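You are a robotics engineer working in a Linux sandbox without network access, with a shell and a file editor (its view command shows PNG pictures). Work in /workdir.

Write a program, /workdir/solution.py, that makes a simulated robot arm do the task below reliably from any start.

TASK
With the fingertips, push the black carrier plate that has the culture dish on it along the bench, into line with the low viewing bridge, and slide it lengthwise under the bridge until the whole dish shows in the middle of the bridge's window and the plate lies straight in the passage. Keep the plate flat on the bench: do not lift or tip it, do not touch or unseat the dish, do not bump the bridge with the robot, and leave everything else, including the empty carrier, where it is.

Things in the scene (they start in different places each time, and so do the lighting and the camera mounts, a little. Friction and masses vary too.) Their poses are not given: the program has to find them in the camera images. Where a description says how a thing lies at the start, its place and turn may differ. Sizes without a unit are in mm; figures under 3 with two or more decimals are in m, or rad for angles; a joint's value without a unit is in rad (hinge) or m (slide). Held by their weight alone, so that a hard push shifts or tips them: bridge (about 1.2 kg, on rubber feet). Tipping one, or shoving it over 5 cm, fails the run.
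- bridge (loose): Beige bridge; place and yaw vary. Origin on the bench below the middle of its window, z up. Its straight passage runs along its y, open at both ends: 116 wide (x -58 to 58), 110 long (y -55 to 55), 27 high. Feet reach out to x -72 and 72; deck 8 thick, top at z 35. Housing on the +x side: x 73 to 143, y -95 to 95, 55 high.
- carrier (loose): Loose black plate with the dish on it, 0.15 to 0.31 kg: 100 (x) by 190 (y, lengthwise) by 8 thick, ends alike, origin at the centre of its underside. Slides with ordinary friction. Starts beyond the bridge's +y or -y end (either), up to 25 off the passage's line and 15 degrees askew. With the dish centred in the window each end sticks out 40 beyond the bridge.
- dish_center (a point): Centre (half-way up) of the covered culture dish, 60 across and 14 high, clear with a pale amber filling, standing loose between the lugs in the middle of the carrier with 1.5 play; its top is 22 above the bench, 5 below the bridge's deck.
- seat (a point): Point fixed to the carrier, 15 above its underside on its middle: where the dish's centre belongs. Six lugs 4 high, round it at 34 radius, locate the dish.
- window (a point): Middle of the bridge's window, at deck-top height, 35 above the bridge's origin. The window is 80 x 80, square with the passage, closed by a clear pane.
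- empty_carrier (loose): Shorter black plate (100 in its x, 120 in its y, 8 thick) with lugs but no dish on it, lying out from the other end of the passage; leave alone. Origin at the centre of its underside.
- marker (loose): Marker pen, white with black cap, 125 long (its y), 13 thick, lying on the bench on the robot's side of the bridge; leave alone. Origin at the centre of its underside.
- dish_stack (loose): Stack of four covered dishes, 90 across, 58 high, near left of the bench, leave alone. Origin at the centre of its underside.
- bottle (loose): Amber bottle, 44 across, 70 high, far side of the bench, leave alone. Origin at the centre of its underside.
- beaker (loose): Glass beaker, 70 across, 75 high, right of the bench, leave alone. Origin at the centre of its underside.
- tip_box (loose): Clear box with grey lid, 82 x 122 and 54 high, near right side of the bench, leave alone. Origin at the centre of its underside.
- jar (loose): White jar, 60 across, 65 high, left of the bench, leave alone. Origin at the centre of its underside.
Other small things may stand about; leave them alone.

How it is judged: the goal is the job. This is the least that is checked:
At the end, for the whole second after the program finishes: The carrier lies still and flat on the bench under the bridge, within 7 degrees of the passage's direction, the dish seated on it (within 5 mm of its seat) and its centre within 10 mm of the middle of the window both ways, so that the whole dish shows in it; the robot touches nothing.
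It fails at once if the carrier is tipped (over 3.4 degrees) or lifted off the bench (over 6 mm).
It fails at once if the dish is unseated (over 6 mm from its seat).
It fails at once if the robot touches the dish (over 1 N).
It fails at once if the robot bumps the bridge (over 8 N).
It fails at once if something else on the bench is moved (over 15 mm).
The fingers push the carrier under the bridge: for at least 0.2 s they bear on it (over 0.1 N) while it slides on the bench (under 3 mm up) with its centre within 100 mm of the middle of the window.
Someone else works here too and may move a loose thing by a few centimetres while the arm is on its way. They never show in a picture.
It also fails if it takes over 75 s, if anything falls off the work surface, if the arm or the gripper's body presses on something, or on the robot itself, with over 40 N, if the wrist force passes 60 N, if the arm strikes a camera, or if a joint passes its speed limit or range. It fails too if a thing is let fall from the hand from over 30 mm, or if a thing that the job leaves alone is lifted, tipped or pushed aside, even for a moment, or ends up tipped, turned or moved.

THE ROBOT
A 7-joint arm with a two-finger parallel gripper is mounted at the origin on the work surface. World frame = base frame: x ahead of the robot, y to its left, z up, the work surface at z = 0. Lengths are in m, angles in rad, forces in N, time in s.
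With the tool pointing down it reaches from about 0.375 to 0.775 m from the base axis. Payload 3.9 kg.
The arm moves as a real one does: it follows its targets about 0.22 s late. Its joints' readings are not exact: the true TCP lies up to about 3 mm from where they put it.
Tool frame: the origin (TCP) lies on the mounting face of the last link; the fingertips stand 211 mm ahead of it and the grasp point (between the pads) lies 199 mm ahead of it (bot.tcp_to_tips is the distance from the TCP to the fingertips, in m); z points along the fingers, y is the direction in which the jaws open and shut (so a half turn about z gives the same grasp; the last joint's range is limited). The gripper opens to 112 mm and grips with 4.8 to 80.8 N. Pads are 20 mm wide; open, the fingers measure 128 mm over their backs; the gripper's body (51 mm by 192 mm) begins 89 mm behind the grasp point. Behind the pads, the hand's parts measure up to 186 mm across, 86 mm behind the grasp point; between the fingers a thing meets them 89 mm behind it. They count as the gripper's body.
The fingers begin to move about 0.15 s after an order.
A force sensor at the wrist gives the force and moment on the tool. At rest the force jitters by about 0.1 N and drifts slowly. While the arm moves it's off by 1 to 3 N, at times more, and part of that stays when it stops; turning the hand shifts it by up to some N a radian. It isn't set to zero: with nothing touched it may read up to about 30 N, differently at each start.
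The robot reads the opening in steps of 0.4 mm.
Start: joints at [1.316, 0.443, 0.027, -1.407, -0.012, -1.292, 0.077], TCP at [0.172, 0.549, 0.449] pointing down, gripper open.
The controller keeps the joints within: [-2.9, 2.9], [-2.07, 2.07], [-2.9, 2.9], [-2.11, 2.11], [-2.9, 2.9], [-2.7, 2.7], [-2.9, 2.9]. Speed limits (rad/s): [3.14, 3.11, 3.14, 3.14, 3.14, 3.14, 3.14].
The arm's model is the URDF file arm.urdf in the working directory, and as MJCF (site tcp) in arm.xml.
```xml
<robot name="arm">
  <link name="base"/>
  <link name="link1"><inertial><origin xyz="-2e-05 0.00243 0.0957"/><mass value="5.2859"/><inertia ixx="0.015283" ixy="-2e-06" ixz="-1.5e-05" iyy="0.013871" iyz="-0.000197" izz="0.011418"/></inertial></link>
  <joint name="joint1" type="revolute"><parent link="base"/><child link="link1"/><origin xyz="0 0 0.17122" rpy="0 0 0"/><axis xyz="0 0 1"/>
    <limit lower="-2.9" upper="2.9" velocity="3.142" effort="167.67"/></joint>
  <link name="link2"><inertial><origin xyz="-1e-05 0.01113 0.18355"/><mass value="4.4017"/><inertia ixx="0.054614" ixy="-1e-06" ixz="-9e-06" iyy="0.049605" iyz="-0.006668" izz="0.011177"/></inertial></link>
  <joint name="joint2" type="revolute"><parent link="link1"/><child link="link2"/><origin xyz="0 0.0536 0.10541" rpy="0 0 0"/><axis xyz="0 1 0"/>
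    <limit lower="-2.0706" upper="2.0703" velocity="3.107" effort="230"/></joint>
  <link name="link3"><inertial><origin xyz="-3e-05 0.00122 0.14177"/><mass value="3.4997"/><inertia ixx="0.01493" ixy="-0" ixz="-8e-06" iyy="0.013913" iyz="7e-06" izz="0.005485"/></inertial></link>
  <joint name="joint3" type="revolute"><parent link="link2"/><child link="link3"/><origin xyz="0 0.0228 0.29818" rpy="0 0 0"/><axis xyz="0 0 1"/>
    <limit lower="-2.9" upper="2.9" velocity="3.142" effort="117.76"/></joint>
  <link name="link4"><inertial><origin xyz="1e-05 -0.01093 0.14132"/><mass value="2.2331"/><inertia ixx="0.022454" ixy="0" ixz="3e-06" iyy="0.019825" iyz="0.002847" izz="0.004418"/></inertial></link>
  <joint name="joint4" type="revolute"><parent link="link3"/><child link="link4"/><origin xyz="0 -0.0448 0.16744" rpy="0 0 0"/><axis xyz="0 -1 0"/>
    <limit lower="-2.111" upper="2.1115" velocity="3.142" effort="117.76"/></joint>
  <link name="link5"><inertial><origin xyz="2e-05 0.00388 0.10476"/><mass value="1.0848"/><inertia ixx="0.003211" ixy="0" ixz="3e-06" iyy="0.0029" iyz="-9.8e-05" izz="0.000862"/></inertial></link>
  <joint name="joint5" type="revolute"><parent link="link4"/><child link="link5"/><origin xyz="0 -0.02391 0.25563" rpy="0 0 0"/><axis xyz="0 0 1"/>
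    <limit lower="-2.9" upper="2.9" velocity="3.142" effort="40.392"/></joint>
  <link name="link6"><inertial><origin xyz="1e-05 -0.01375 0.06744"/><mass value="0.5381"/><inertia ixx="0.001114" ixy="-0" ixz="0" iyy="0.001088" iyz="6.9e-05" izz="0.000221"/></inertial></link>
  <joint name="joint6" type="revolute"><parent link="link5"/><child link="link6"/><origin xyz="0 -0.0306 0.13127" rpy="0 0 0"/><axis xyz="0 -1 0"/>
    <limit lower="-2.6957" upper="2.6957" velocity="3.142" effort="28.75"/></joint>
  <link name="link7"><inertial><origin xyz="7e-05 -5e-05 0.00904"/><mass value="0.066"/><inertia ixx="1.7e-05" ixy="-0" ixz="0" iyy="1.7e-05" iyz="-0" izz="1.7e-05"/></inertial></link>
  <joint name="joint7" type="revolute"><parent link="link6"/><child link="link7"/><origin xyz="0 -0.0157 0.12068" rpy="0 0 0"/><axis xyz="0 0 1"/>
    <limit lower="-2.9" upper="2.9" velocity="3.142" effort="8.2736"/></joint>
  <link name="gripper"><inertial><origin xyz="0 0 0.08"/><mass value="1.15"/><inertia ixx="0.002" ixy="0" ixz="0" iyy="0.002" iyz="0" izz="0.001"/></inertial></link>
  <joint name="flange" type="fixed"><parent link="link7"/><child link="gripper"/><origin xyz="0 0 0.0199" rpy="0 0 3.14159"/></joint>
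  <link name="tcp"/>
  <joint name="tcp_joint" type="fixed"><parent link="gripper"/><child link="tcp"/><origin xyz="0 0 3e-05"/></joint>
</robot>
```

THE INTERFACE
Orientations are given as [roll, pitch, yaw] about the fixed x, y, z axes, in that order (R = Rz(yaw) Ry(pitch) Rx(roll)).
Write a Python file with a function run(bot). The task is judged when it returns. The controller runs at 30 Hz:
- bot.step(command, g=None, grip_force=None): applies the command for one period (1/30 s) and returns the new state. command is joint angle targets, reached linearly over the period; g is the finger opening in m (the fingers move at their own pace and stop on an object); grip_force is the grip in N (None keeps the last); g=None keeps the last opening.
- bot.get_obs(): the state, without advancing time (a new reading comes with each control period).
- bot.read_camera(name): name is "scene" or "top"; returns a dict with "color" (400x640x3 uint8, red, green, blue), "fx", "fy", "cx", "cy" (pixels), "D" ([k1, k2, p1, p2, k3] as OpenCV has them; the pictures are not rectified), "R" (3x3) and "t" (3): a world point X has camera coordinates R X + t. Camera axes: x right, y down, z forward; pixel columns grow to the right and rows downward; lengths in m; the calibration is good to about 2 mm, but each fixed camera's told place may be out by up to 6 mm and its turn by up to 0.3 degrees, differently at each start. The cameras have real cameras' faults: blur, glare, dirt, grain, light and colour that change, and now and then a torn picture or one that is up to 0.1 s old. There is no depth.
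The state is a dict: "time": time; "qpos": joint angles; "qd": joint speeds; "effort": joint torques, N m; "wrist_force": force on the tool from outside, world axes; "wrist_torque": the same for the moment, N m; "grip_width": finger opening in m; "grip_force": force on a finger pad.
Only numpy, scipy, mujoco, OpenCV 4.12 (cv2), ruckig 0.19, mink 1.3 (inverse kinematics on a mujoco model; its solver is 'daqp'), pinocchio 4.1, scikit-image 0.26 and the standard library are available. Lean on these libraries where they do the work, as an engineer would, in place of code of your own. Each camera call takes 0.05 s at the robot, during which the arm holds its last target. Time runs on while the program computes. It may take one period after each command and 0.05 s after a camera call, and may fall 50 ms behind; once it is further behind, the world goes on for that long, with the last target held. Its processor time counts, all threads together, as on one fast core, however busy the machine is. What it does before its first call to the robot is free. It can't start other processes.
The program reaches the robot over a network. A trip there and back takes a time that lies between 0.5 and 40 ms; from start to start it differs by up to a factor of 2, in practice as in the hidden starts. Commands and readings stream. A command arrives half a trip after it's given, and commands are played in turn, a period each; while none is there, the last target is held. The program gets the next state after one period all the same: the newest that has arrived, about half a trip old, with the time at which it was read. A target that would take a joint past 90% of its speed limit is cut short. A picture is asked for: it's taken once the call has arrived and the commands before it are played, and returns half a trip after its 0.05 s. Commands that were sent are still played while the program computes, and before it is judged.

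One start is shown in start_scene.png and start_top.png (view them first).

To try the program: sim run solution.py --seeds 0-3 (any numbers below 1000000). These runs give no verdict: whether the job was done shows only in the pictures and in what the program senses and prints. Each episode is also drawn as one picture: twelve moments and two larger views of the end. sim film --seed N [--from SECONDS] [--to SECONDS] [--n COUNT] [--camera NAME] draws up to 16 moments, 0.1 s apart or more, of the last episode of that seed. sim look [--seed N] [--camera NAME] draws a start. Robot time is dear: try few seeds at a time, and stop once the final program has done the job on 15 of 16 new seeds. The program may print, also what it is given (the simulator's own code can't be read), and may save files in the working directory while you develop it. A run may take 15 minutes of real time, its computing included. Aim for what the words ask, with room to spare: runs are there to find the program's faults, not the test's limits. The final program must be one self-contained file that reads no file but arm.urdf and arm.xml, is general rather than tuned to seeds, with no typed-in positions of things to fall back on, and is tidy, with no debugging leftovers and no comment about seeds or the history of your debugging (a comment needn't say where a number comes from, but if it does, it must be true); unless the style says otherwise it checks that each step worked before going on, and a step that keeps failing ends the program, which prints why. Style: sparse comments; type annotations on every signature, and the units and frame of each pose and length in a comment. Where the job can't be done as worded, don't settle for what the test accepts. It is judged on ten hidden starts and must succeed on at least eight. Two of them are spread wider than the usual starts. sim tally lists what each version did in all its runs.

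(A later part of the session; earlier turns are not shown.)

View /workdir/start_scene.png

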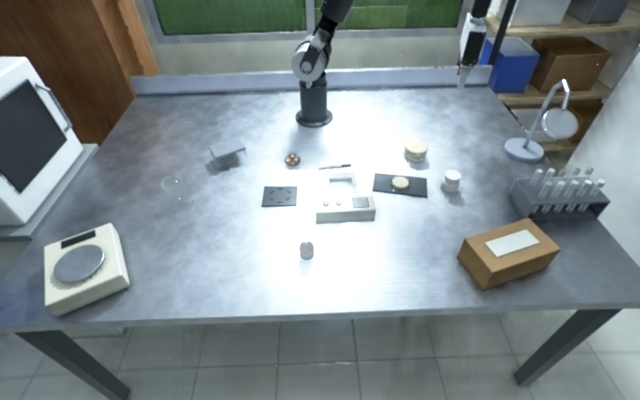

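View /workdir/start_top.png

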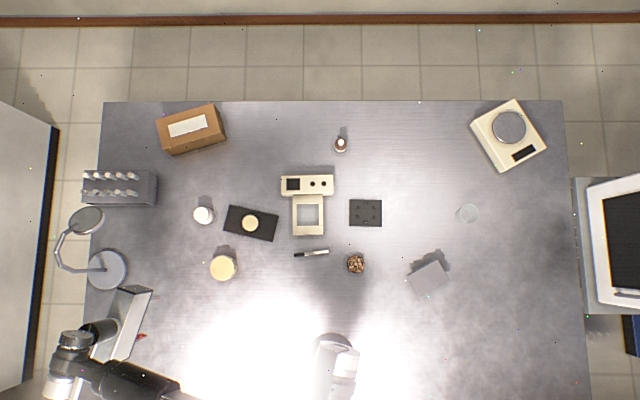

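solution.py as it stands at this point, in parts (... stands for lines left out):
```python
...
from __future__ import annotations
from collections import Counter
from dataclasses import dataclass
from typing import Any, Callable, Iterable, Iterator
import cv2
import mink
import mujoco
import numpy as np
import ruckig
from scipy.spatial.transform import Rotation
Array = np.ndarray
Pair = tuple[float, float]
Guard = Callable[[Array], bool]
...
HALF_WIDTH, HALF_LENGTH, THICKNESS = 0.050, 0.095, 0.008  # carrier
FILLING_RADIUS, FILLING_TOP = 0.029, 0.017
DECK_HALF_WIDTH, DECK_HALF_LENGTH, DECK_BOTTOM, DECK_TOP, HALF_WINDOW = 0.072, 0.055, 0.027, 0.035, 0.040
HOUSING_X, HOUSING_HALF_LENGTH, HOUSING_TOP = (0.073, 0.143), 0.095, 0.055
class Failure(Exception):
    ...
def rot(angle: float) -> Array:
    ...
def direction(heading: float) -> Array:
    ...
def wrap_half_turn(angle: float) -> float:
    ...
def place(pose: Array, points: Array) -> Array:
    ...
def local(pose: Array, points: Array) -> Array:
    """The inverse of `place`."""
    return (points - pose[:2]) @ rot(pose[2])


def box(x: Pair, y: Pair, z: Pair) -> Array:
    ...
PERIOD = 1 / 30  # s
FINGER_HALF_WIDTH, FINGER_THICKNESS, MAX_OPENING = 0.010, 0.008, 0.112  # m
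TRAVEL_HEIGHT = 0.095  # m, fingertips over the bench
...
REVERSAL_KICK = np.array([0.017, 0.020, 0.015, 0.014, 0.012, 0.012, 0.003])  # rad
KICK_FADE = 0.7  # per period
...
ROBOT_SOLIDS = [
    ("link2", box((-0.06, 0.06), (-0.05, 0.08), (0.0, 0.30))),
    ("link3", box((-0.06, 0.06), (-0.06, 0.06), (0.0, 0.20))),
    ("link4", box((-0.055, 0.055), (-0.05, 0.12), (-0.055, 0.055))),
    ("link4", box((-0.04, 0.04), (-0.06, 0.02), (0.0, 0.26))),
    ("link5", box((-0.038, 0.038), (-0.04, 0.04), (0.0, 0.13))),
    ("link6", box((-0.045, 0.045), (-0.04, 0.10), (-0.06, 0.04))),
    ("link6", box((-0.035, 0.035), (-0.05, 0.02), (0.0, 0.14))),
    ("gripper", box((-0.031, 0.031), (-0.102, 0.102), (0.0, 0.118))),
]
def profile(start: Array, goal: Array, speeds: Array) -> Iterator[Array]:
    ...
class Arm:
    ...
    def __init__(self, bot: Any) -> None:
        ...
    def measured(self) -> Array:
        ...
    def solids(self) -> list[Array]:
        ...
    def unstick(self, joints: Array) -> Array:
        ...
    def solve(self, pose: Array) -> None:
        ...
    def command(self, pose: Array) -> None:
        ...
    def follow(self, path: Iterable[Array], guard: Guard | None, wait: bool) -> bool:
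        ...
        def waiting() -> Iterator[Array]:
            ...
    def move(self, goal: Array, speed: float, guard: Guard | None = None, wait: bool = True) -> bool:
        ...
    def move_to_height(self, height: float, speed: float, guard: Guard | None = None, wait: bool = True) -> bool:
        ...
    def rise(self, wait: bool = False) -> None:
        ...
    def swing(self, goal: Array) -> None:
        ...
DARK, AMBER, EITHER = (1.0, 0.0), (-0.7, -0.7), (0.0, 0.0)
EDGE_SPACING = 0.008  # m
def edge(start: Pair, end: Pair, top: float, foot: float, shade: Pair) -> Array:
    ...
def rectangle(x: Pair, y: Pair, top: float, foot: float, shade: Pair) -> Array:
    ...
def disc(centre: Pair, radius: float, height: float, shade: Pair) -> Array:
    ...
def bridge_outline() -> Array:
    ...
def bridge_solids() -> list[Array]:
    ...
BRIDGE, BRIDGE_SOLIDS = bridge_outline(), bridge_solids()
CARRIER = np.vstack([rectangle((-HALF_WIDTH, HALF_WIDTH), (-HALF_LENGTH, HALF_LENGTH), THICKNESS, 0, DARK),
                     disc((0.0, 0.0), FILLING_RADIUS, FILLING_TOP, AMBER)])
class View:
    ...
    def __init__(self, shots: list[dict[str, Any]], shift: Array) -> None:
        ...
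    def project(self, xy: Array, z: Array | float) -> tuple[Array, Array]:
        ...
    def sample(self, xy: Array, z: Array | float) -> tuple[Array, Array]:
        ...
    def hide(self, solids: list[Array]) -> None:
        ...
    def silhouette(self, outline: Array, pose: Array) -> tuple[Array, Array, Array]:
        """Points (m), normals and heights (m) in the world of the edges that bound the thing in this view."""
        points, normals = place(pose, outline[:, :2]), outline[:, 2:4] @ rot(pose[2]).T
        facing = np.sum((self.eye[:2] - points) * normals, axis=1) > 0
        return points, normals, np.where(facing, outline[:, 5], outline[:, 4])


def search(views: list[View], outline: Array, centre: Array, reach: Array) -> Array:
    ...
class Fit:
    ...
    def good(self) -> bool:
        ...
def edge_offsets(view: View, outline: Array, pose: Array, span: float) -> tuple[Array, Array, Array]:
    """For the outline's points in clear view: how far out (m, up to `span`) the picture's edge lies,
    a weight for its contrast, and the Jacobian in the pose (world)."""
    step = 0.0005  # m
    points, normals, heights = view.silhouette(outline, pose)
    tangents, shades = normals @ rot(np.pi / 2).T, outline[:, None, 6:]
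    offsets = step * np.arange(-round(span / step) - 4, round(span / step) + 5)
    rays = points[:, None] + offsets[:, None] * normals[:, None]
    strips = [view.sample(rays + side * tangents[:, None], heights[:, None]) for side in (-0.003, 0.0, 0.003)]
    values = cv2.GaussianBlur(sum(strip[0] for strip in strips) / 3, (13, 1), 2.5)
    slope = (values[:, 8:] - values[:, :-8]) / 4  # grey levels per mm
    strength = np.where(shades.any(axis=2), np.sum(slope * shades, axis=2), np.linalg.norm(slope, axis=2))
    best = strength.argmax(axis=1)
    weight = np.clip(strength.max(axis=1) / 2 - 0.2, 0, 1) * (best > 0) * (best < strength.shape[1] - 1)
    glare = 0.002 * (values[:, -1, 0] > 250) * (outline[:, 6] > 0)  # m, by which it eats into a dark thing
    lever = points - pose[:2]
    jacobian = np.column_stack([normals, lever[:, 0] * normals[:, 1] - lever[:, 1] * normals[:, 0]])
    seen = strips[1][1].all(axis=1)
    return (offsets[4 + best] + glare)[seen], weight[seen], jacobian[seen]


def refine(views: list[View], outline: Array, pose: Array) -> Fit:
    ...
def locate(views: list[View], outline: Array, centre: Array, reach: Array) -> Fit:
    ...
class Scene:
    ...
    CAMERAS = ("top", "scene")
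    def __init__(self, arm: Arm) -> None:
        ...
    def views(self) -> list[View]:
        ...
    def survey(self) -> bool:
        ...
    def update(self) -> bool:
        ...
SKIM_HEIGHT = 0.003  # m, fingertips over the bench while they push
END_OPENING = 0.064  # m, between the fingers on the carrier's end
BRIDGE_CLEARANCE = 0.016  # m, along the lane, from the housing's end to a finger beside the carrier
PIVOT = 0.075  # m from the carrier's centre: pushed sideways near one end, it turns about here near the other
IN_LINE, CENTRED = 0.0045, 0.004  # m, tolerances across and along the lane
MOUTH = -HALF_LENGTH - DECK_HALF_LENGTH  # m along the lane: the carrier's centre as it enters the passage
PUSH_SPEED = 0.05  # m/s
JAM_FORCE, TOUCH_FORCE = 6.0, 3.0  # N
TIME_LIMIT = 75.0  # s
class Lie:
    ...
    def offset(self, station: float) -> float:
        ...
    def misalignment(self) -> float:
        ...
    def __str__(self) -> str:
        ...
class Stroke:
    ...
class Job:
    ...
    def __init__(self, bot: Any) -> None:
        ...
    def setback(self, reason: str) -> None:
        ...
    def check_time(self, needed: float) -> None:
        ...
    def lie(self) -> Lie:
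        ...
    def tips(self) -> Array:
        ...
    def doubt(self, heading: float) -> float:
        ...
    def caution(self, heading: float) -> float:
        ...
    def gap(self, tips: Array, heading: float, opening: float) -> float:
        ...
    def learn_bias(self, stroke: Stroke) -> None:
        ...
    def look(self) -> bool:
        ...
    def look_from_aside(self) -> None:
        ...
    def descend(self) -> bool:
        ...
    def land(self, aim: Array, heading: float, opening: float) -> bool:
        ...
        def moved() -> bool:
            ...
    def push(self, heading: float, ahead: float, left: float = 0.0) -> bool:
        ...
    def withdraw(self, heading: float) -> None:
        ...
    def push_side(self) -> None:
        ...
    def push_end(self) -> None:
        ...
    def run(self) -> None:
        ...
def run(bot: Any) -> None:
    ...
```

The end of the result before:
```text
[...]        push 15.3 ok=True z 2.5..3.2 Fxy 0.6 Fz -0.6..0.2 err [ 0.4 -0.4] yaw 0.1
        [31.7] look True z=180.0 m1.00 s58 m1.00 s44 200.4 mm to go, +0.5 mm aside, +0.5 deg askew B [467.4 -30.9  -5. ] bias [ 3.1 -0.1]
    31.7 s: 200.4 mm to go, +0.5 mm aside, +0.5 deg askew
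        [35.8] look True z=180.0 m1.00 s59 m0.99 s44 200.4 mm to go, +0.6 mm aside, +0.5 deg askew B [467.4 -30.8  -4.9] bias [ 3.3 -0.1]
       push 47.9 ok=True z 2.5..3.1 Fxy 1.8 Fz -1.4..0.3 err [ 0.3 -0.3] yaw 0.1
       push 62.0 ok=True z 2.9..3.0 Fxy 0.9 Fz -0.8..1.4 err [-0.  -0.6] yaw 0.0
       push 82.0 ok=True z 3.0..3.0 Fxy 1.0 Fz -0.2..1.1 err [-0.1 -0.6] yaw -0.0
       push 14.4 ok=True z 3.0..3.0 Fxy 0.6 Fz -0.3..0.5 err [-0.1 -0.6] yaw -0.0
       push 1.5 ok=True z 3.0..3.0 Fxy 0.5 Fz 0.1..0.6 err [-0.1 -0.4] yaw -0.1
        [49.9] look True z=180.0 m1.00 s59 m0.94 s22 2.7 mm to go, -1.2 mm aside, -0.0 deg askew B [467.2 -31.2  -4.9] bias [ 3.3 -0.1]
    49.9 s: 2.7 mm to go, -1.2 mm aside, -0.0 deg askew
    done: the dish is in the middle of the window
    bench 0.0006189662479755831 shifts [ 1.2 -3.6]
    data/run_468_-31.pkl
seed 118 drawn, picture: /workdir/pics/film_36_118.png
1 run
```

```bash
cd /workdir; cat solution.py > near.py; cat >> near.py <<'E'

def run(bot):
    a=Arm(bot); L=[]
    a.swing(np.array([.365,.25,.13,1.57,0])); a.move_to_height(.09,.1)
    c=a.command
    def cmd(p): c(p); L.append(a.measured())
    a.command=cmd
    for y in(.19,.11,.03,-.03):
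        L.clear(); a.move(np.array([.365,y,.09,1.57,0]),.05); A=np.array(L)-[.365,0,.09,1.57,0]
        print(y,np.round(A.min(0)*1e3,1)[[0,2,3,4]],np.round(A.max(0)*1e3,1)[[0,2,3,4]],np.round(a.solver.q,2))
E
sim run near.py --seeds 6-6; sed -n '/the job/,$p' solution.py | sed -n '60,400p'; awk 'length>120' solution.py; python3 -m pyflakes solution.py
```

```text
seed 6: ran (12.44 s)
  peaks (forces smoothed over 0.04 s; joint_speed as a share of its limit): {'wrist_N': 1.63, 'joint_speed': 0.36}
  printed:
    0.19 [-1.6 -1.4 -1.1 -0.4] [0.3 0.8 5.8 1.9] [ 0.6   0.31 -0.03 -2.06  0.01 -0.77 -1.01]
    0.11 [-0.4 -0.5 -5.9 -3.4] [1.5 2.3 1.3 0.6] [ 0.72  0.36 -0.39 -2.06  0.2  -0.76 -1.36]
    0.03 [-0.5 -0.2 -0.9 -0.4] [0.3 0.  0.8 0.3] [ 0.67  0.4  -0.58 -2.06  0.32 -0.77 -1.68]
    -0.03 [-0.6 -0.4 -1.4 -0.5] [-0.2 -0.1  0.8  0.3] [ 0.5   0.4  -0.58 -2.06  0.32 -0.77 -1.84]
seed 6 drawn, picture: /workdir/pics/film_37_6.png
1 run
        """Note a step that did not work; the same thing a third time ends the job."""
        print(reason)
        self.setbacks[reason] += 1
        if self.setbacks[reason] >= 3:
            raise Failure(f"{reason}, three times")

    def check_time(self, needed: float) -> None:
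        """End the job unless `needed` (s) remain."""
        if self.arm.state["time"] + needed > TIME_LIMIT:
            raise Failure("out of time")

    def lie(self) -> Lie:
        bridge, carrier = self.scene.bridge, self.scene.carrier
        lane = bridge - [0, 0, np.copysign(np.pi / 2, local(bridge, carrier[:2])[1])]
        return Lie(lane, *local(lane, carrier[:2]), wrap_half_turn(carrier[2] + np.pi / 2 - lane[2]))

    def tips(self) -> Array:
        """Where the point between the fingertips is (m)."""
        return self.arm.measured()[:2] - self.bias

    def doubt(self, heading: float) -> float:
        """Standard deviation (m) of the bias along `heading` (rad)."""
        return float(np.sqrt(direction(heading) @ self.bias_covariance @ direction(heading)))

    def caution(self, heading: float) -> float:
        """How far (m) a push along `heading` (rad) should stop short while the bias that way is unknown."""
        return self.doubt(heading) if self.doubt(heading) > 0.003 else 0.0

    def gap(self, tips: Array, heading: float, opening: float) -> float:
        """How far (m) fingers at `tips` (m), `opening` (m) apart, can go along `heading` (rad) before one of
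        them meets the carrier."""
        carrier, spread = self.scene.carrier, opening / 2 + FINGER_THICKNESS
        corners = place(np.array([*tips, heading]), np.array([[FINGER_HALF_WIDTH, s] for s in (-spread, spread)]))
        way = direction(heading - carrier[2])
        k = np.abs(way).argmax()
        return float(np.min((-np.sign(way[k]) * (HALF_WIDTH, HALF_LENGTH)[k] - local(carrier, corners)[:, k]) / way[k]))

    def learn_bias(self, stroke: Stroke) -> None:
        """A carrier that was pushed lies right against the fingers; one that stayed lies no nearer than that."""
        way = direction(stroke.heading)
        gap = self.gap(stroke.tips - self.bias, stroke.heading, stroke.opening)
        if abs(gap) > 0.03:  # m; someone has moved it since
            return
        if (self.scene.carrier - stroke.carrier)[:2] @ way > 0.002:
            gain = self.bias_covariance @ way / (self.doubt(stroke.heading) ** 2 + 0.001 ** 2)
            self.bias -= gain * gap
            self.bias_covariance += 0.001 ** 2 * np.eye(2) - np.outer(gain, way @ self.bias_covariance)
        else:
            self.bias -= way * min(gap, 0.0)

    def look(self) -> bool:
        """Update the scene with the hand where it is; False if the view is too poor."""
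        if not self.scene.update():
            return False
        if self.stroke:
            self.learn_bias(self.stroke)
            self.stroke = None
        return True

    def look_from_aside(self) -> None:
        """Take the arm out of the cameras' way and update the scene."""
        carrier = self.scene.carrier
        bearing = np.arctan2(carrier[1], carrier[0]) + np.copysign(0.55, self.tips()[1] - self.scene.bridge[1])
        self.arm.swing(np.array([*(0.52 * direction(bearing)), 0.18, self.arm.target[3], 0.0]))
        if not (self.look() or self.look() or self.scene.survey()):
            raise Failure("the bridge or the carrier can no longer be made out")

    def descend(self) -> bool:
        """Lower the fingertips to pushing height, feeling for the bench the first time.
        False if they come down on something else."""
        arm = self.arm
        corner = FINGER_HALF_WIDTH * abs(np.sin(arm.target[4]))  # m, by which a leaning fingertip reaches lower
        if not arm.move_to_height(corner + 0.014, 0.12, lambda force: force[2] > JAM_FORCE):
            return False
        if self.bench is None:
            if arm.move_to_height(corner - 0.007, 0.007, lambda force: force[2] > TOUCH_FORCE):
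                raise Failure("the fingertips found no bench")
            height = arm.measured()[2] - corner
            if height > 0.0045:
                return False
            self.bench = height
            arm.move_to_height(corner + 0.014, 0.06)  # well clear: the joints would stick on a short lift
        skim = corner + self.bench + SKIM_HEIGHT
        free = arm.move_to_height(skim, 0.015, lambda force: force[2] > JAM_FORCE)
        return free and abs(arm.measured()[2] - skim) < 0.002

    def land(self, aim: Array, heading: float, opening: float) -> bool:
        """Set the fingertips down, `opening` (m) apart, just short of the carrier on the line through `aim` (m)
        at `heading` (rad). False if things have moved meanwhile or are in the way."""
        self.check_time(16.0)
        arm, way = self.arm, direction(heading)
        standoff = 0.004 + 1.5 * self.doubt(heading)
        spot = aim + way * (self.gap(aim, heading, opening) - standoff) + self.bias
        radius, bearing = np.linalg.norm(spot), np.arctan2(spot[1], spot[0])
        yaw = bearing + wrap_half_turn(heading - bearing)
        # Near the limits of reach, leaning over the carrier keeps the wrist within them.
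        lean = np.clip(3 * np.cos(heading - bearing) * (np.clip(radius, 0.42, 0.78) - radius), 0, 0.25)
        hover = np.array([*spot, TRAVEL_HEIGHT, yaw, lean * np.cos(yaw - heading)])
        planned = np.array([self.scene.bridge, self.scene.carrier])

        def moved() -> bool:
            return bool(np.abs(([self.scene.bridge, self.scene.carrier] - planned) * [1, 1, 0.1]).max() > 0.005)

        arm.rise()
        arm.opening = opening
        arm.swing(hover)
        if not self.look():
            self.look_from_aside()
            if not moved():
                arm.swing(hover)
        if not moved() and not self.descend():
            self.setback("the fingertips came down on something")
            on_carrier = arm.measured()[2] < THICKNESS + 0.005
            arm.rise(wait=True)
            self.look()
            if on_carrier and not moved():
                self.bias -= standoff * way
            return False
        if moved() or (self.look() and moved()):
            self.setback("the carrier or the bridge was not where it had been")
            return False
        return True

    def push(self, heading: float, ahead: float, left: float = 0.0) -> bool:
        """Move the fingertips `ahead` (m) along `heading` (rad) and `left` (m) across it, ending square to it,
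        and reckon where that takes the carrier. False if it jams."""
        self.check_time(7.0)
        arm, way = self.arm, direction(heading)
        goal = arm.target.copy()
        goal[:2] = arm.measured()[:2] + rot(heading) @ [ahead, left]
        goal[3] += wrap_half_turn(heading - goal[3])
        free = arm.move(goal, PUSH_SPEED, lambda force: -force[:2] @ way > JAM_FORCE)
        before = self.stroke.carrier if self.stroke else self.scene.carrier
        travel = max(0.0, -self.gap(self.tips(), heading, arm.opening))
        self.scene.carrier = self.scene.carrier + [*(rot(heading) @ [travel, left * free]), 0]
        self.stroke = Stroke(before, arm.measured()[:2], heading, arm.opening)
        if not free:
            self.setback("the push met resistance")
        return free

    def withdraw(self, heading: float) -> None:
        """Back away from a push along `heading` (rad) and rise."""
        self.arm.move(self.arm.target + [*(-0.006 * direction(heading)), 0.006, 0, 0], 0.08, wait=False)
        self.arm.rise()

    def push_side(self) -> None:
        """Push the long side that stands out until the carrier is parallel to the lane and has reached it.
        Straightening may take it past the lane; a push from the other side then brings it back."""
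        lie = self.lie()
        side = np.copysign(1.0, lie.aside)
        heading = lie.lane[2] - side * np.pi / 2
        # The fingers' backs, m ahead of the carrier's centre: towards the end that stands out, clear of the bridge.
        span, last = MAX_OPENING + 2 * FINGER_THICKNESS, HALF_LENGTH - 0.016
        beside = lie.along + max(0.0, -side * (HALF_WIDTH + 2 * FINGER_HALF_WIDTH) * np.sin(lie.skew))
        shift = np.clip(0.25 * side * lie.skew, span / 2 - last, last - span / 2)
        front = min(span / 2 + shift, -beside - HOUSING_HALF_LENGTH - BRIDGE_CLEARANCE)
        back = max(front - span, -last)
        if front < 0.015:
            raise Failure("the carrier is out of line, with no room for the fingers beside it")
        aim = self.scene.carrier[:2] + (front + back) / 2 * direction(lie.lane[2] + lie.skew)
        if not self.land(aim, heading + lie.skew, front - back - 2 * FINGER_THICKNESS):
            return
        caution = self.caution(heading)
        seen = True
        lie = self.lie()
        for _ in range(4):
            overshoot = min(0.0, side * lie.offset(PIVOT), side * lie.offset(-PIVOT))
            ahead = side * local(lie.lane, self.tips())[1] - FINGER_HALF_WIDTH - HALF_WIDTH - overshoot
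            if ahead < 0.002:
                break
            # The fingers go lengthwise with the turning side, so that the carrier's centre does not.
            lengthwise = np.clip(HALF_WIDTH * lie.skew, -ahead / 2, ahead / 2)
            seen = self.push(heading, ahead - min(caution, ahead / 2), lengthwise) and self.look()
            caution = 0.0
            lie = self.lie()
            if not seen or (side * lie.aside < 0.0015 and abs(lie.skew) < 0.02):
                break
        self.withdraw(heading)
        if not seen:
            self.look_from_aside()

    def push_end(self) -> None:
        """Push the carrier home in stages, steering it onto the lane's middle."""
        lie = self.lie()
        heading = lie.lane[2]
        if not self.land(place(lie.lane, np.array([lie.along, lie.offset(-HALF_LENGTH)])), heading, END_OPENING):
            return
        for stop in (MOUTH - 0.012, MOUTH + 0.05, -0.018, 0.0, 0.0):  # m along the lane, the carrier's centre
            lie = self.lie()
            travel = stop - lie.along
            if np.cos(lie.lane[2] - heading) < 0 or lie.along > -0.0015:
                break
            if stop < 0 and travel < 0.005:
                continue
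            slack = 0.003 if stop < MOUTH else 0.001  # m; the run-up can still steer some error out
            if lie.along < MOUTH and lie.misalignment > IN_LINE + slack:
                self.setback("the carrier has strayed from the passage's line")
                break
            if stop == 0:
                travel -= min(self.caution(heading), travel / 2)
            gain = 1.0 if stop < MOUTH else 0.5  # less of it shows once it is under the deck
            left = np.clip(-gain * lie.offset(-HALF_LENGTH), -0.15 * travel, 0.15 * travel)
            if not self.push(lie.lane[2], travel + self.gap(self.tips(), lie.lane[2], END_OPENING), left):
                break
            self.look()  # without a good view the next stage goes by the reckoned pose
        self.withdraw(heading)
        self.look_from_aside()

    def run(self) -> None:
        if not any(self.scene.survey() for _ in range(3)):
            raise Failure("the bridge and the carrier were not found")
        while True:
            lie = self.lie()
            print(f"{self.arm.state['time']:.1f} s: {lie}")
            if lie.along > -CENTRED:
                break
            if lie.along < MOUTH + 0.005 and lie.misalignment > IN_LINE:
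                self.push_side()
            else:
                self.push_end()
        if abs(lie.aside) > 0.007 or abs(lie.skew) > 0.08:
            raise Failure("the carrier is under the window but off the passage's line")


def run(bot: Any) -> None:
    job = Job(bot)
    try:
        job.run()
        print("done: the dish is in the middle of the window")
    except Failure as failure:
        print(f"stopped: {failure}")
        job.arm.rise(wait=True)
```

```bash
cd /workdir; python3 - <<'E'
s=open('solution.py').read()
def rep(a,b):
    global s
    assert s.count(a)==1,a
    s=s.replace(a,b)
rep('''    """For the outline's points in clear view: how far out (m, up to `span`) the picture's edge lies,
    a weight for its contrast, and the Jacobian in the pose (world)."""''','''    """For the points in clear view of an outline at `pose` ([x m, y m, yaw rad], world): how far out
    (m, up to `span`) the picture's edge lies, a weight for its contrast, and the Jacobian in the pose."""''')
rep('''        """Points (m), normals and heights (m) in the world of the edges that bound the thing in this view."""''','''        """Points (m), normals and heights (m) in the world of the edges that bound a thing in this view,
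        with the thing at `pose` ([x m, y m, yaw rad], world)."""''')
rep('''    def lie(self) -> Lie:
''','''    def lie(self) -> Lie:
        """How the carrier lies, as last seen or reckoned."""
''')
rep('''    def run(self) -> None:
''','''    def run(self) -> None:
        """Push until the carrier is seen under the window's middle."""
''')
rep('"""The inverse of `place`."""','"""Points (m) of the parent frame, in the frame with `pose` [x m, y m, yaw rad]."""')
open('solution.py','w').write(s)
E
sim run solution.py --seeds 2000-2003; sim run solution.py --seeds 2004-2007
```

```text
seed 2000: ran (34.05 s, 2.67 s of it while the program computed)
  peaks (forces smoothed over 0.04 s; joint_speed as a share of its limit): {'wrist_N': 5.44, 'joint_speed': 0.4}
  printed:
    2.2 s: 196.7 mm to go, +8.3 mm aside, -2.4 deg askew
    15.3 s: 195.6 mm to go, +1.1 mm aside, +0.3 deg askew
    32.6 s: 0.4 mm to go, +0.2 mm aside, +0.7 deg askew
    done: the dish is in the middle of the window
seed 2001: ran (36.63 s, 2.73 s of it while the program computed)
  peaks (forces smoothed over 0.04 s; joint_speed as a share of its limit): {'wrist_N': 8.01, 'joint_speed': 0.41}
  printed:
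    2.4 s: 203.2 mm to go, +13.0 mm aside, +8.3 deg askew
    17.3 s: 203.3 mm to go, -1.6 mm aside, +1.0 deg askew
    35.2 s: 0.2 mm to go, +0.6 mm aside, +0.5 deg askew
    done: the dish is in the middle of the window
seed 2002: ran (43.11 s, 2.87 s of it while the program computed)
  peaks (forces smoothed over 0.04 s; joint_speed as a share of its limit): {'wrist_N': 8.08, 'joint_speed': 0.4}
  printed:
    2.3 s: 209.1 mm to go, -20.2 mm aside, -9.5 deg askew
    15.7 s: 211.9 mm to go, +3.7 mm aside, +0.6 deg askew
    23.4 s: 211.9 mm to go, +0.7 mm aside, +0.3 deg askew
    41.7 s: 0.4 mm to go, +0.3 mm aside, +0.3 deg askew
    done: the dish is in the middle of the window
seed 2003: ran (33.8 s, 2.58 s of it while the program computed)
  peaks (forces smoothed over 0.04 s; joint_speed as a share of its limit): {'wrist_N': 6.58, 'joint_speed': 0.39}
  printed:
    2.3 s: 194.3 mm to go, +25.6 mm aside, -7.3 deg askew
    14.8 s: 189.4 mm to go, +1.5 mm aside, +0.8 deg askew
    32.4 s: 0.2 mm to go, +0.3 mm aside, +0.1 deg askew
    done: the dish is in the middle of the window
seed 2000 drawn, picture: /workdir/pics/film_41_2000.png
seed 2001 drawn, picture: /workdir/pics/film_41_2001.png
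seed 2002 drawn, picture: /workdir/pics/film_41_2002.png
seed 2003 drawn, picture: /workdir/pics/film_41_2003.png
4 run
seed 2004: ran (35.58 s, 2.73 s of it while the program computed)
  peaks (forces smoothed over 0.04 s; joint_speed as a share of its limit): {'wrist_N': 12.14, 'joint_speed': 0.42}
  printed:
    2.2 s: 205.8 mm to go, +14.5 mm aside, +1.3 deg askew
    16.4 s: 205.8 mm to go, +0.6 mm aside, -0.2 deg askew
    34.1 s: 0.8 mm to go, +2.6 mm aside, +0.3 deg askew
    done: the dish is in the middle of the window
seed 2005: ran (35.37 s, 2.74 s of it while the program computed)
  peaks (forces smoothed over 0.04 s; joint_speed as a share of its limit): {'wrist_N': 10.84, 'joint_speed': 0.41}
  printed:
    2.3 s: 203.9 mm to go, -23.7 mm aside, +5.2 deg askew
    16.0 s: 201.9 mm to go, +0.1 mm aside, +0.7 deg askew
    33.9 s: 0.0 mm to go, +1.3 mm aside, +0.5 deg askew
    done: the dish is in the middle of the window
seed 2006: ran (33.27 s, 2.6 s of it while the program computed)
  peaks (forces smoothed over 0.04 s; joint_speed as a share of its limit): {'wrist_N': 8.7, 'joint_speed': 0.41}
  printed:
    2.3 s: 213.5 mm to go, -9.1 mm aside, -2.6 deg askew
    14.1 s: 212.0 mm to go, -0.9 mm aside, +0.5 deg askew
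    31.9 s: 0.5 mm to go, +0.5 mm aside, +0.2 deg askew
    done: the dish is in the middle of the window
seed 2007: ran (34.99 s, 2.73 s of it while the program computed)
  peaks (forces smoothed over 0.04 s; joint_speed as a share of its limit): {'wrist_N': 14.32, 'joint_speed': 0.39}
  printed:
    2.3 s: 204.8 mm to go, -9.2 mm aside, -11.5 deg askew
    15.6 s: 208.3 mm to go, +3.1 mm aside, -0.4 deg askew
    33.6 s: 0.5 mm to go, +0.5 mm aside, +0.4 deg askew
    done: the dish is in the middle of the window
seed 2004 drawn, picture: /workdir/pics/film_45_2004.png
seed 2005 drawn, picture: /workdir/pics/film_45_2005.png
seed 2006 drawn, picture: /workdir/pics/film_45_2006.png
seed 2007 drawn, picture: /workdir/pics/film_45_2007.png
4 run
```

```bash
cd /workdir; sim run solution.py --seeds 2008-2011; sim run solution.py --seeds 2012-2015
python3 - <<'E'
import cv2,glob,numpy as np
ims=[]
for s in range(2000,2016):
    im=cv2.imread(glob.glob(f'pics/film_*_{s}.png')[0])[675:,:600][150:350,170:430]
    im=cv2.resize(im,None,fx=1.9,fy=1.9,interpolation=cv2.INTER_CUBIC); cv2.putText(im,str(s),(5,20),0,.7,(0,255,255),2); ims.append(im)
cv2.imwrite('h.png',np.vstack([np.hstack(ims[i:i+4]) for i in range(0,16,4)]))
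E
```

View /workdir/h.png

```text
seed 2008: ran (36.53 s, 2.8 s of it while the program computed)
  peaks (forces smoothed over 0.04 s; joint_speed as a share of its limit): {'wrist_N': 14.09, 'joint_speed': 0.4}
  printed:
    2.3 s: 203.0 mm to go, +21.5 mm aside, +12.6 deg askew
    17.5 s: 204.8 mm to go, -1.2 mm aside, +0.4 deg askew
    35.1 s: 0.9 mm to go, +1.3 mm aside, +0.4 deg askew
    done: the dish is in the middle of the window
seed 2009: ran (34.75 s, 2.52 s of it while the program computed)
  peaks (forces smoothed over 0.04 s; joint_speed as a share of its limit): {'wrist_N': 10.14, 'joint_speed': 0.37}
  printed:
    2.3 s: 213.4 mm to go, -12.2 mm aside, -5.6 deg askew
    15.3 s: 216.0 mm to go, +3.7 mm aside, +0.5 deg askew
    33.3 s: 0.4 mm to go, -0.1 mm aside, +0.2 deg askew
    done: the dish is in the middle of the window
seed 2010: ran (33.25 s, 2.65 s of it while the program computed)
  peaks (forces smoothed over 0.04 s; joint_speed as a share of its limit): {'wrist_N': 5.26, 'joint_speed': 0.39}
  printed:
    2.2 s: 202.1 mm to go, +18.7 mm aside, +10.7 deg askew
    14.4 s: 206.8 mm to go, +0.4 mm aside, +0.5 deg askew
    31.8 s: 0.2 mm to go, +0.5 mm aside, +0.4 deg askew
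    done: the dish is in the middle of the window
seed 2011: ran (42.08 s, 3.08 s of it while the program computed)
  peaks (forces smoothed over 0.04 s; joint_speed as a share of its limit): {'wrist_N': 5.14, 'joint_speed': 0.42}
  printed:
    2.2 s: 200.0 mm to go, +8.7 mm aside, +11.4 deg askew
    15.4 s: 201.7 mm to go, -6.4 mm aside, +0.7 deg askew
    23.4 s: 200.6 mm to go, -0.4 mm aside, +0.7 deg askew
    40.7 s: 0.3 mm to go, +0.9 mm aside, +0.5 deg askew
    done: the dish is in the middle of the window
seed 2008 drawn, picture: /workdir/pics/film_49_2008.png
seed 2009 drawn, picture: /workdir/pics/film_49_2009.png
seed 2010 drawn, picture: /workdir/pics/film_49_2010.png
seed 2011 drawn, picture: /workdir/pics/film_49_2011.png
4 run
seed 2012: ran (36.3 s, 2.67 s of it while the program computed)
  peaks (forces smoothed over 0.04 s; joint_speed as a share of its limit): {'wrist_N': 16.55, 'joint_speed': 0.41}
  printed:
    2.3 s: 202.4 mm to go, +20.2 mm aside, -1.8 deg askew
    17.0 s: 200.1 mm to go, +0.2 mm aside, +0.2 deg askew
    34.9 s: 0.5 mm to go, +2.5 mm aside, +0.5 deg askew
    done: the dish is in the middle of the window
seed 2013: ran (35.54 s, 2.71 s of it while the program computed)
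  peaks (forces smoothed over 0.04 s; joint_speed as a share of its limit): {'wrist_N': 9.19, 'joint_speed': 0.38}
  printed:
    2.3 s: 206.7 mm to go, -20.9 mm aside, +13.2 deg askew
    16.4 s: 203.8 mm to go, +0.5 mm aside, +0.7 deg askew
    34.1 s: 0.7 mm to go, +0.2 mm aside, +0.5 deg askew
    done: the dish is in the middle of the window
seed 2014: ran (34.99 s, 2.68 s of it while the program computed)
  peaks (forces smoothed over 0.04 s; joint_speed as a share of its limit): {'wrist_N': 6.22, 'joint_speed': 0.38}
  printed:
    2.3 s: 214.6 mm to go, +16.7 mm aside, +7.0 deg askew
    15.8 s: 218.8 mm to go, -0.5 mm aside, +0.7 deg askew
    33.6 s: 0.2 mm to go, +0.6 mm aside, +0.6 deg askew
    done: the dish is in the middle of the window
seed 2015: ran (34.58 s, 2.69 s of it while the program computed)
  peaks (forces smoothed over 0.04 s; joint_speed as a share of its limit): {'wrist_N': 10.2, 'joint_speed': 0.41}
  printed:
    2.2 s: 192.3 mm to go, -16.5 mm aside, +10.4 deg askew
    15.9 s: 189.7 mm to go, +0.2 mm aside, +0.2 deg askew
    33.2 s: 0.0 mm to go, +0.4 mm aside, +0.1 deg askew
    done: the dish is in the middle of the window
seed 2012 drawn, picture: /workdir/pics/film_53_2012.png
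seed 2013 drawn, picture: /workdir/pics/film_53_2013.png
seed 2014 drawn, picture: /workdir/pics/film_53_2014.png
seed 2015 drawn, picture: /workdir/pics/film_53_2015.png
4 run
```

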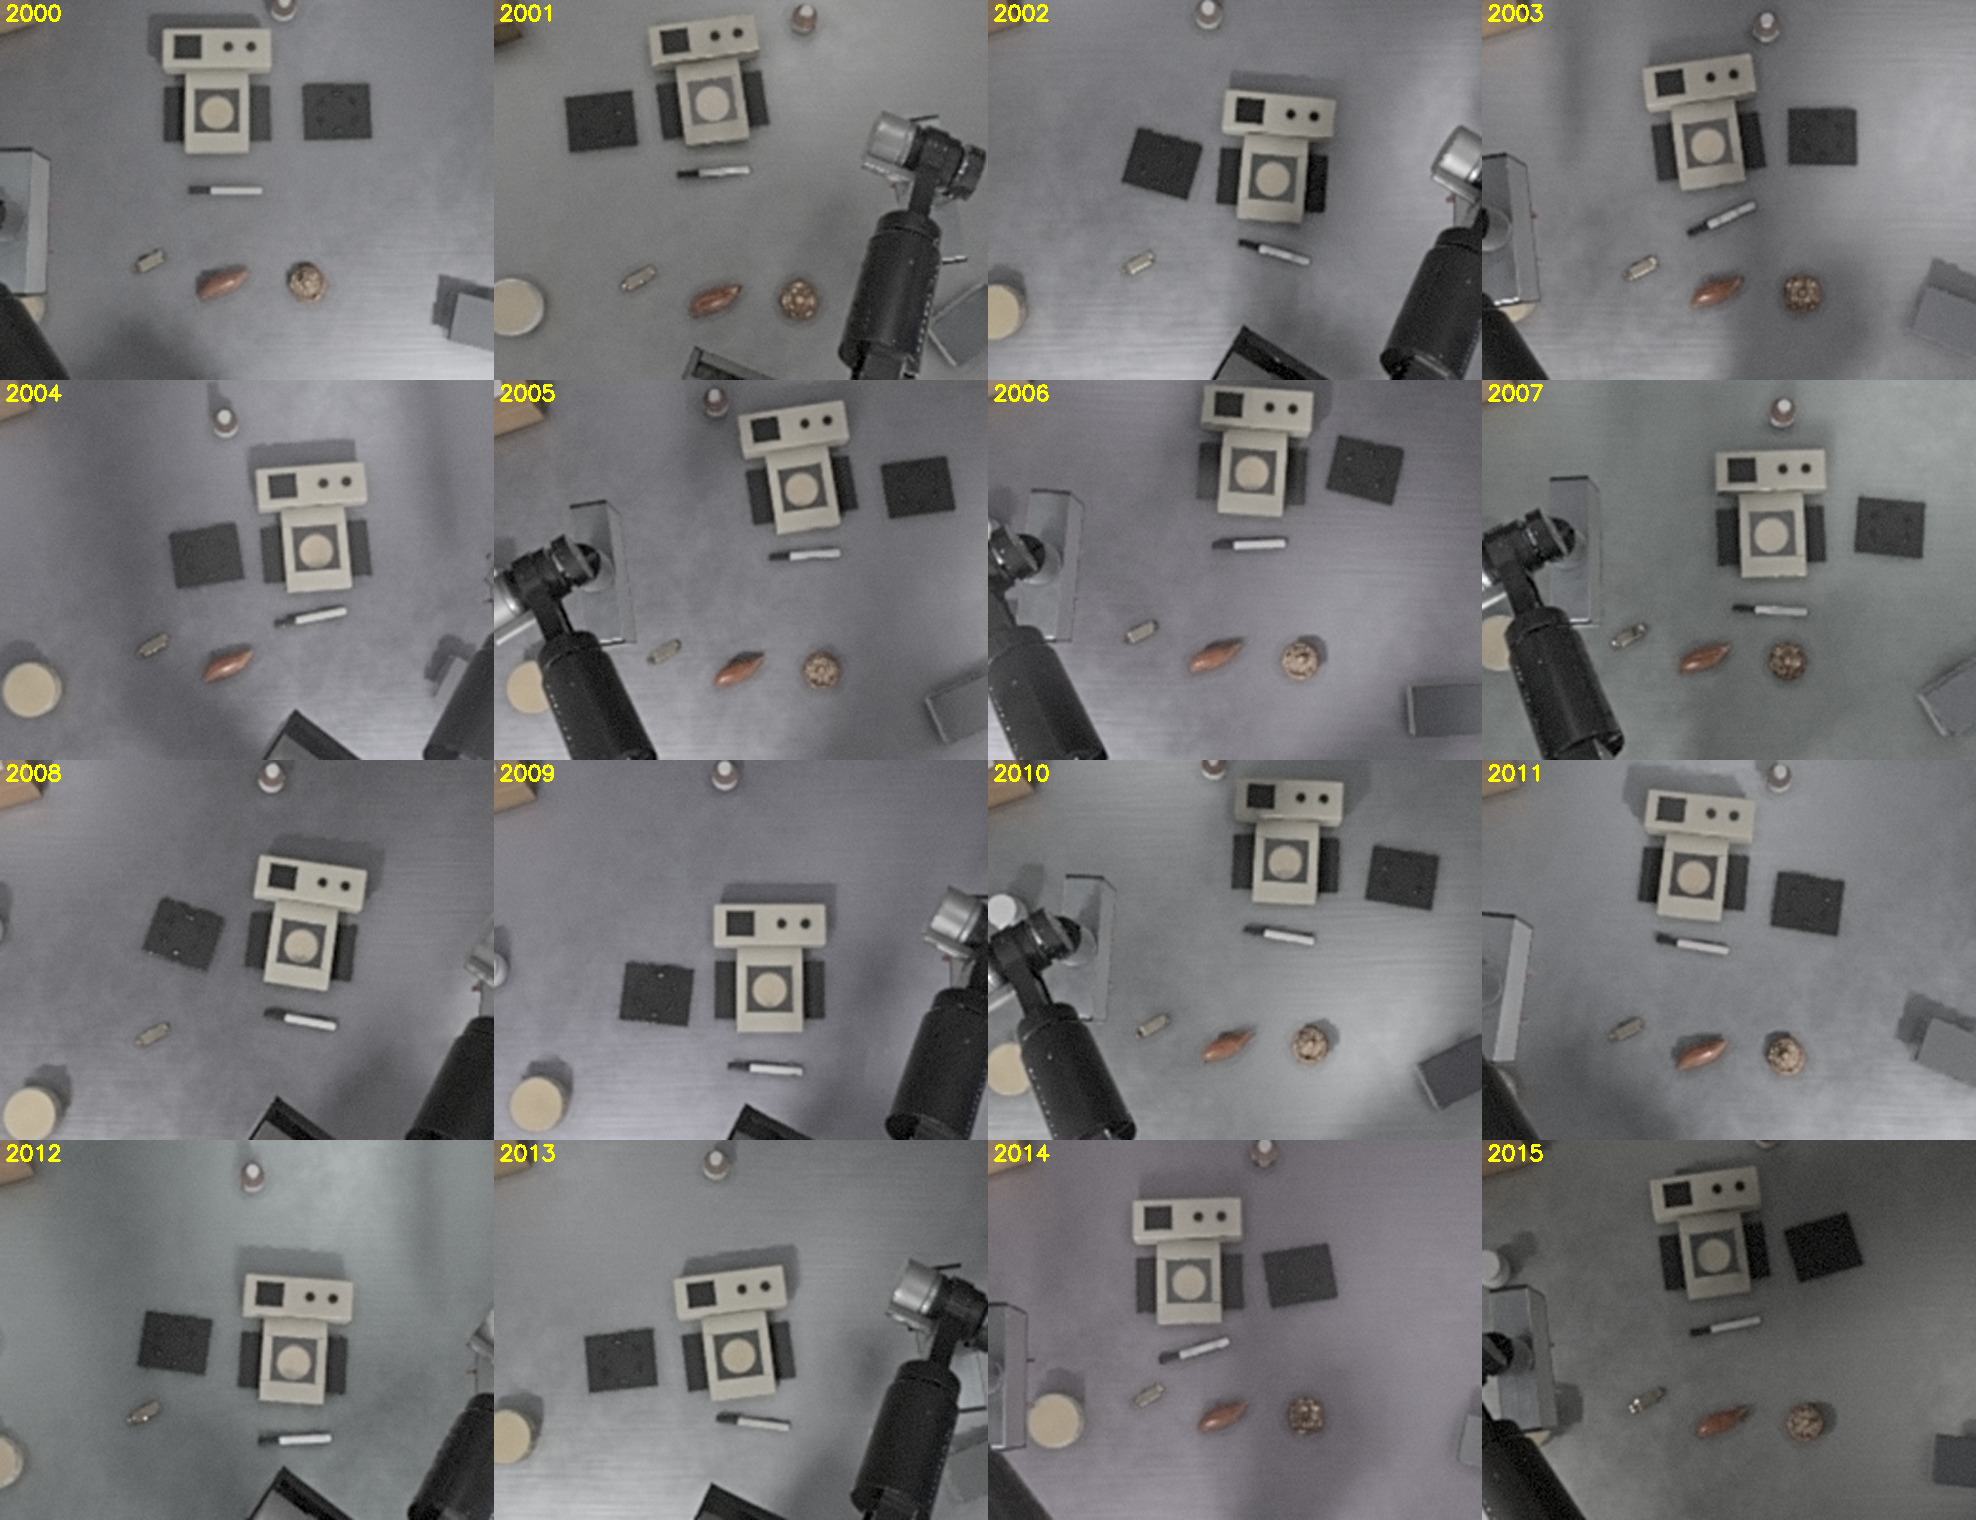

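```bash
cd /workdir; python3 - <<'E'
import cv2,glob,numpy as np
ims=[]
for s in range(2000,2016):
    f=cv2.imread(glob.glob(f'pics/film_*_{s}.png')[0]); a=f[:225,:300]; b=f[450:675,900:]
    g=lambda x:cv2.cvtColor(x,cv2.COLOR_BGR2GRAY)[65:165,55:255]
    a,b=g(a),g(b); ims.append(cv2.resize(np.dstack([b,b,a]),None,fx=2.45,fy=2.45,interpolation=cv2.INTER_CUBIC))
cv2.imwrite('h.png',np.vstack([np.hstack(ims[i:i+4]) for i in range(0,16,4)]))
E
sim tally | tail -30; mkdir -p dev; mv cap.py view.py v?.py probe.py vision.py rest.py t?.py hooks.py dbg*.py f_*.py id.py p.py fit.py looks.py near.py o_*.png avg.png data dev/; ls
```

View /workdir/h.png

```text
versions 1-3: 14 runs
version 4, dbg.py: 3 runs, on seeds 0-2; peak wrist force 26 N, highest fall 0 mm, largest shift of a thing to be left alone 0 mm
version 5, id.py: 2 runs, on seeds 1-2; peak wrist force 2 N, highest fall 0 mm, largest shift of a thing to be left alone 0 mm
version 6, dbg.py: 3 runs, on seeds 1-3; peak wrist force 28 N, highest fall 0 mm, largest shift of a thing to be left alone 0 mm
version 7, dbg.py: 4 runs, on seeds 4-7; peak wrist force 18 N, highest fall 0 mm, largest shift of a thing to be left alone 0 mm
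version 8, dbg.py: 5 runs, on seeds 8-9,11,118-119; peak wrist force 16 N, highest fall 0 mm, largest shift of a thing to be left alone 0 mm
version 9, dbg_move.py: 1 runs, on seeds 119; peak wrist force 5 N, highest fall 0 mm, largest shift of a thing to be left alone 0 mm
version 10, dbg_blind.py: 1 runs, on seeds 118; peak wrist force 16 N, highest fall 0 mm, largest shift of a thing to be left alone 0 mm
version 11, dbg_bias.py: 1 runs, on seeds 4; peak wrist force 10 N, highest fall 0 mm, largest shift of a thing to be left alone 1 mm
version 12, dbg_bias.py: 1 runs, on seeds 4; peak wrist force 10 N, highest fall 0 mm, largest shift of a thing to be left alone 0 mm
version 13, dbg_blind.py: 1 runs, on seeds 118; peak wrist force 16 N, highest fall 0 mm, largest shift of a thing to be left alone 0 mm
version 14, near.py: 1 runs, on seeds 6; peak wrist force 2 N, highest fall 0 mm, largest shift of a thing to be left alone 0 mm
version 15, solution.py as it stands: 16 runs, on seeds 2000-2015; peak wrist force 17 N, highest fall 0 mm, largest shift of a thing to be left alone 0 mm
arm.urdf
arm.xml
dev
h.png
pics
solution.py
start_scene.png
start_top.png
```

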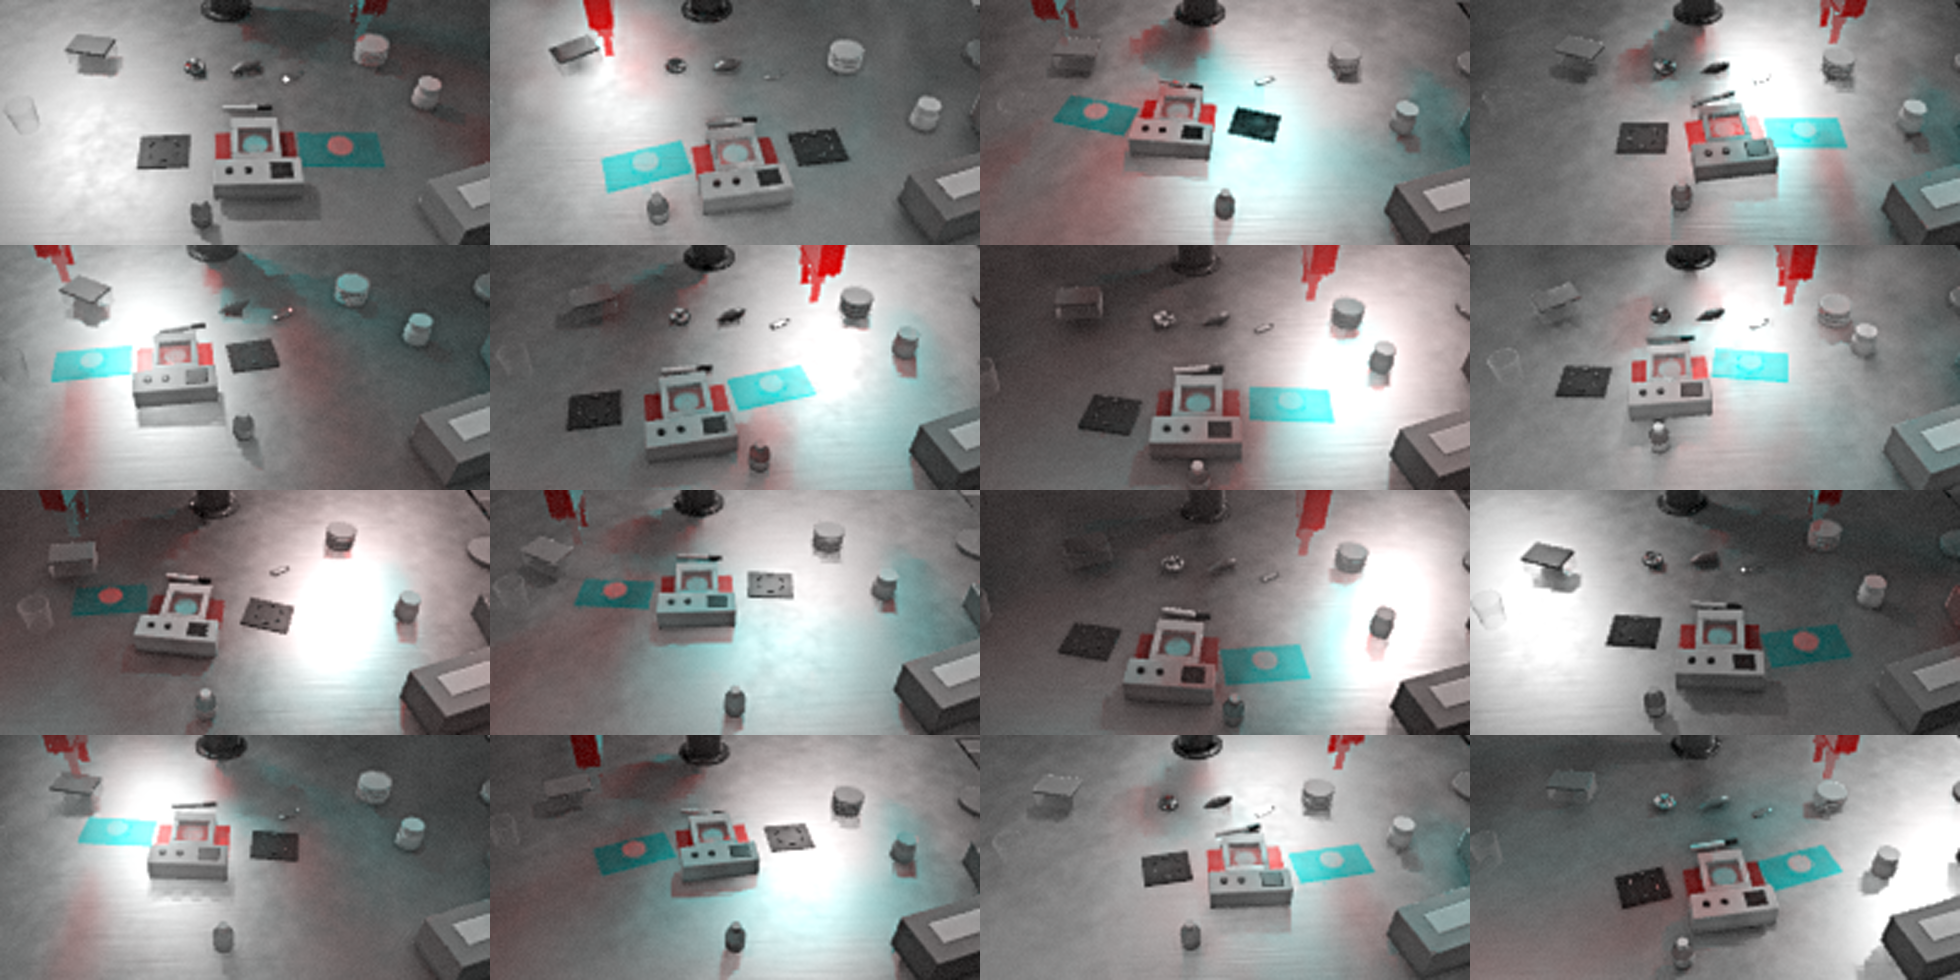

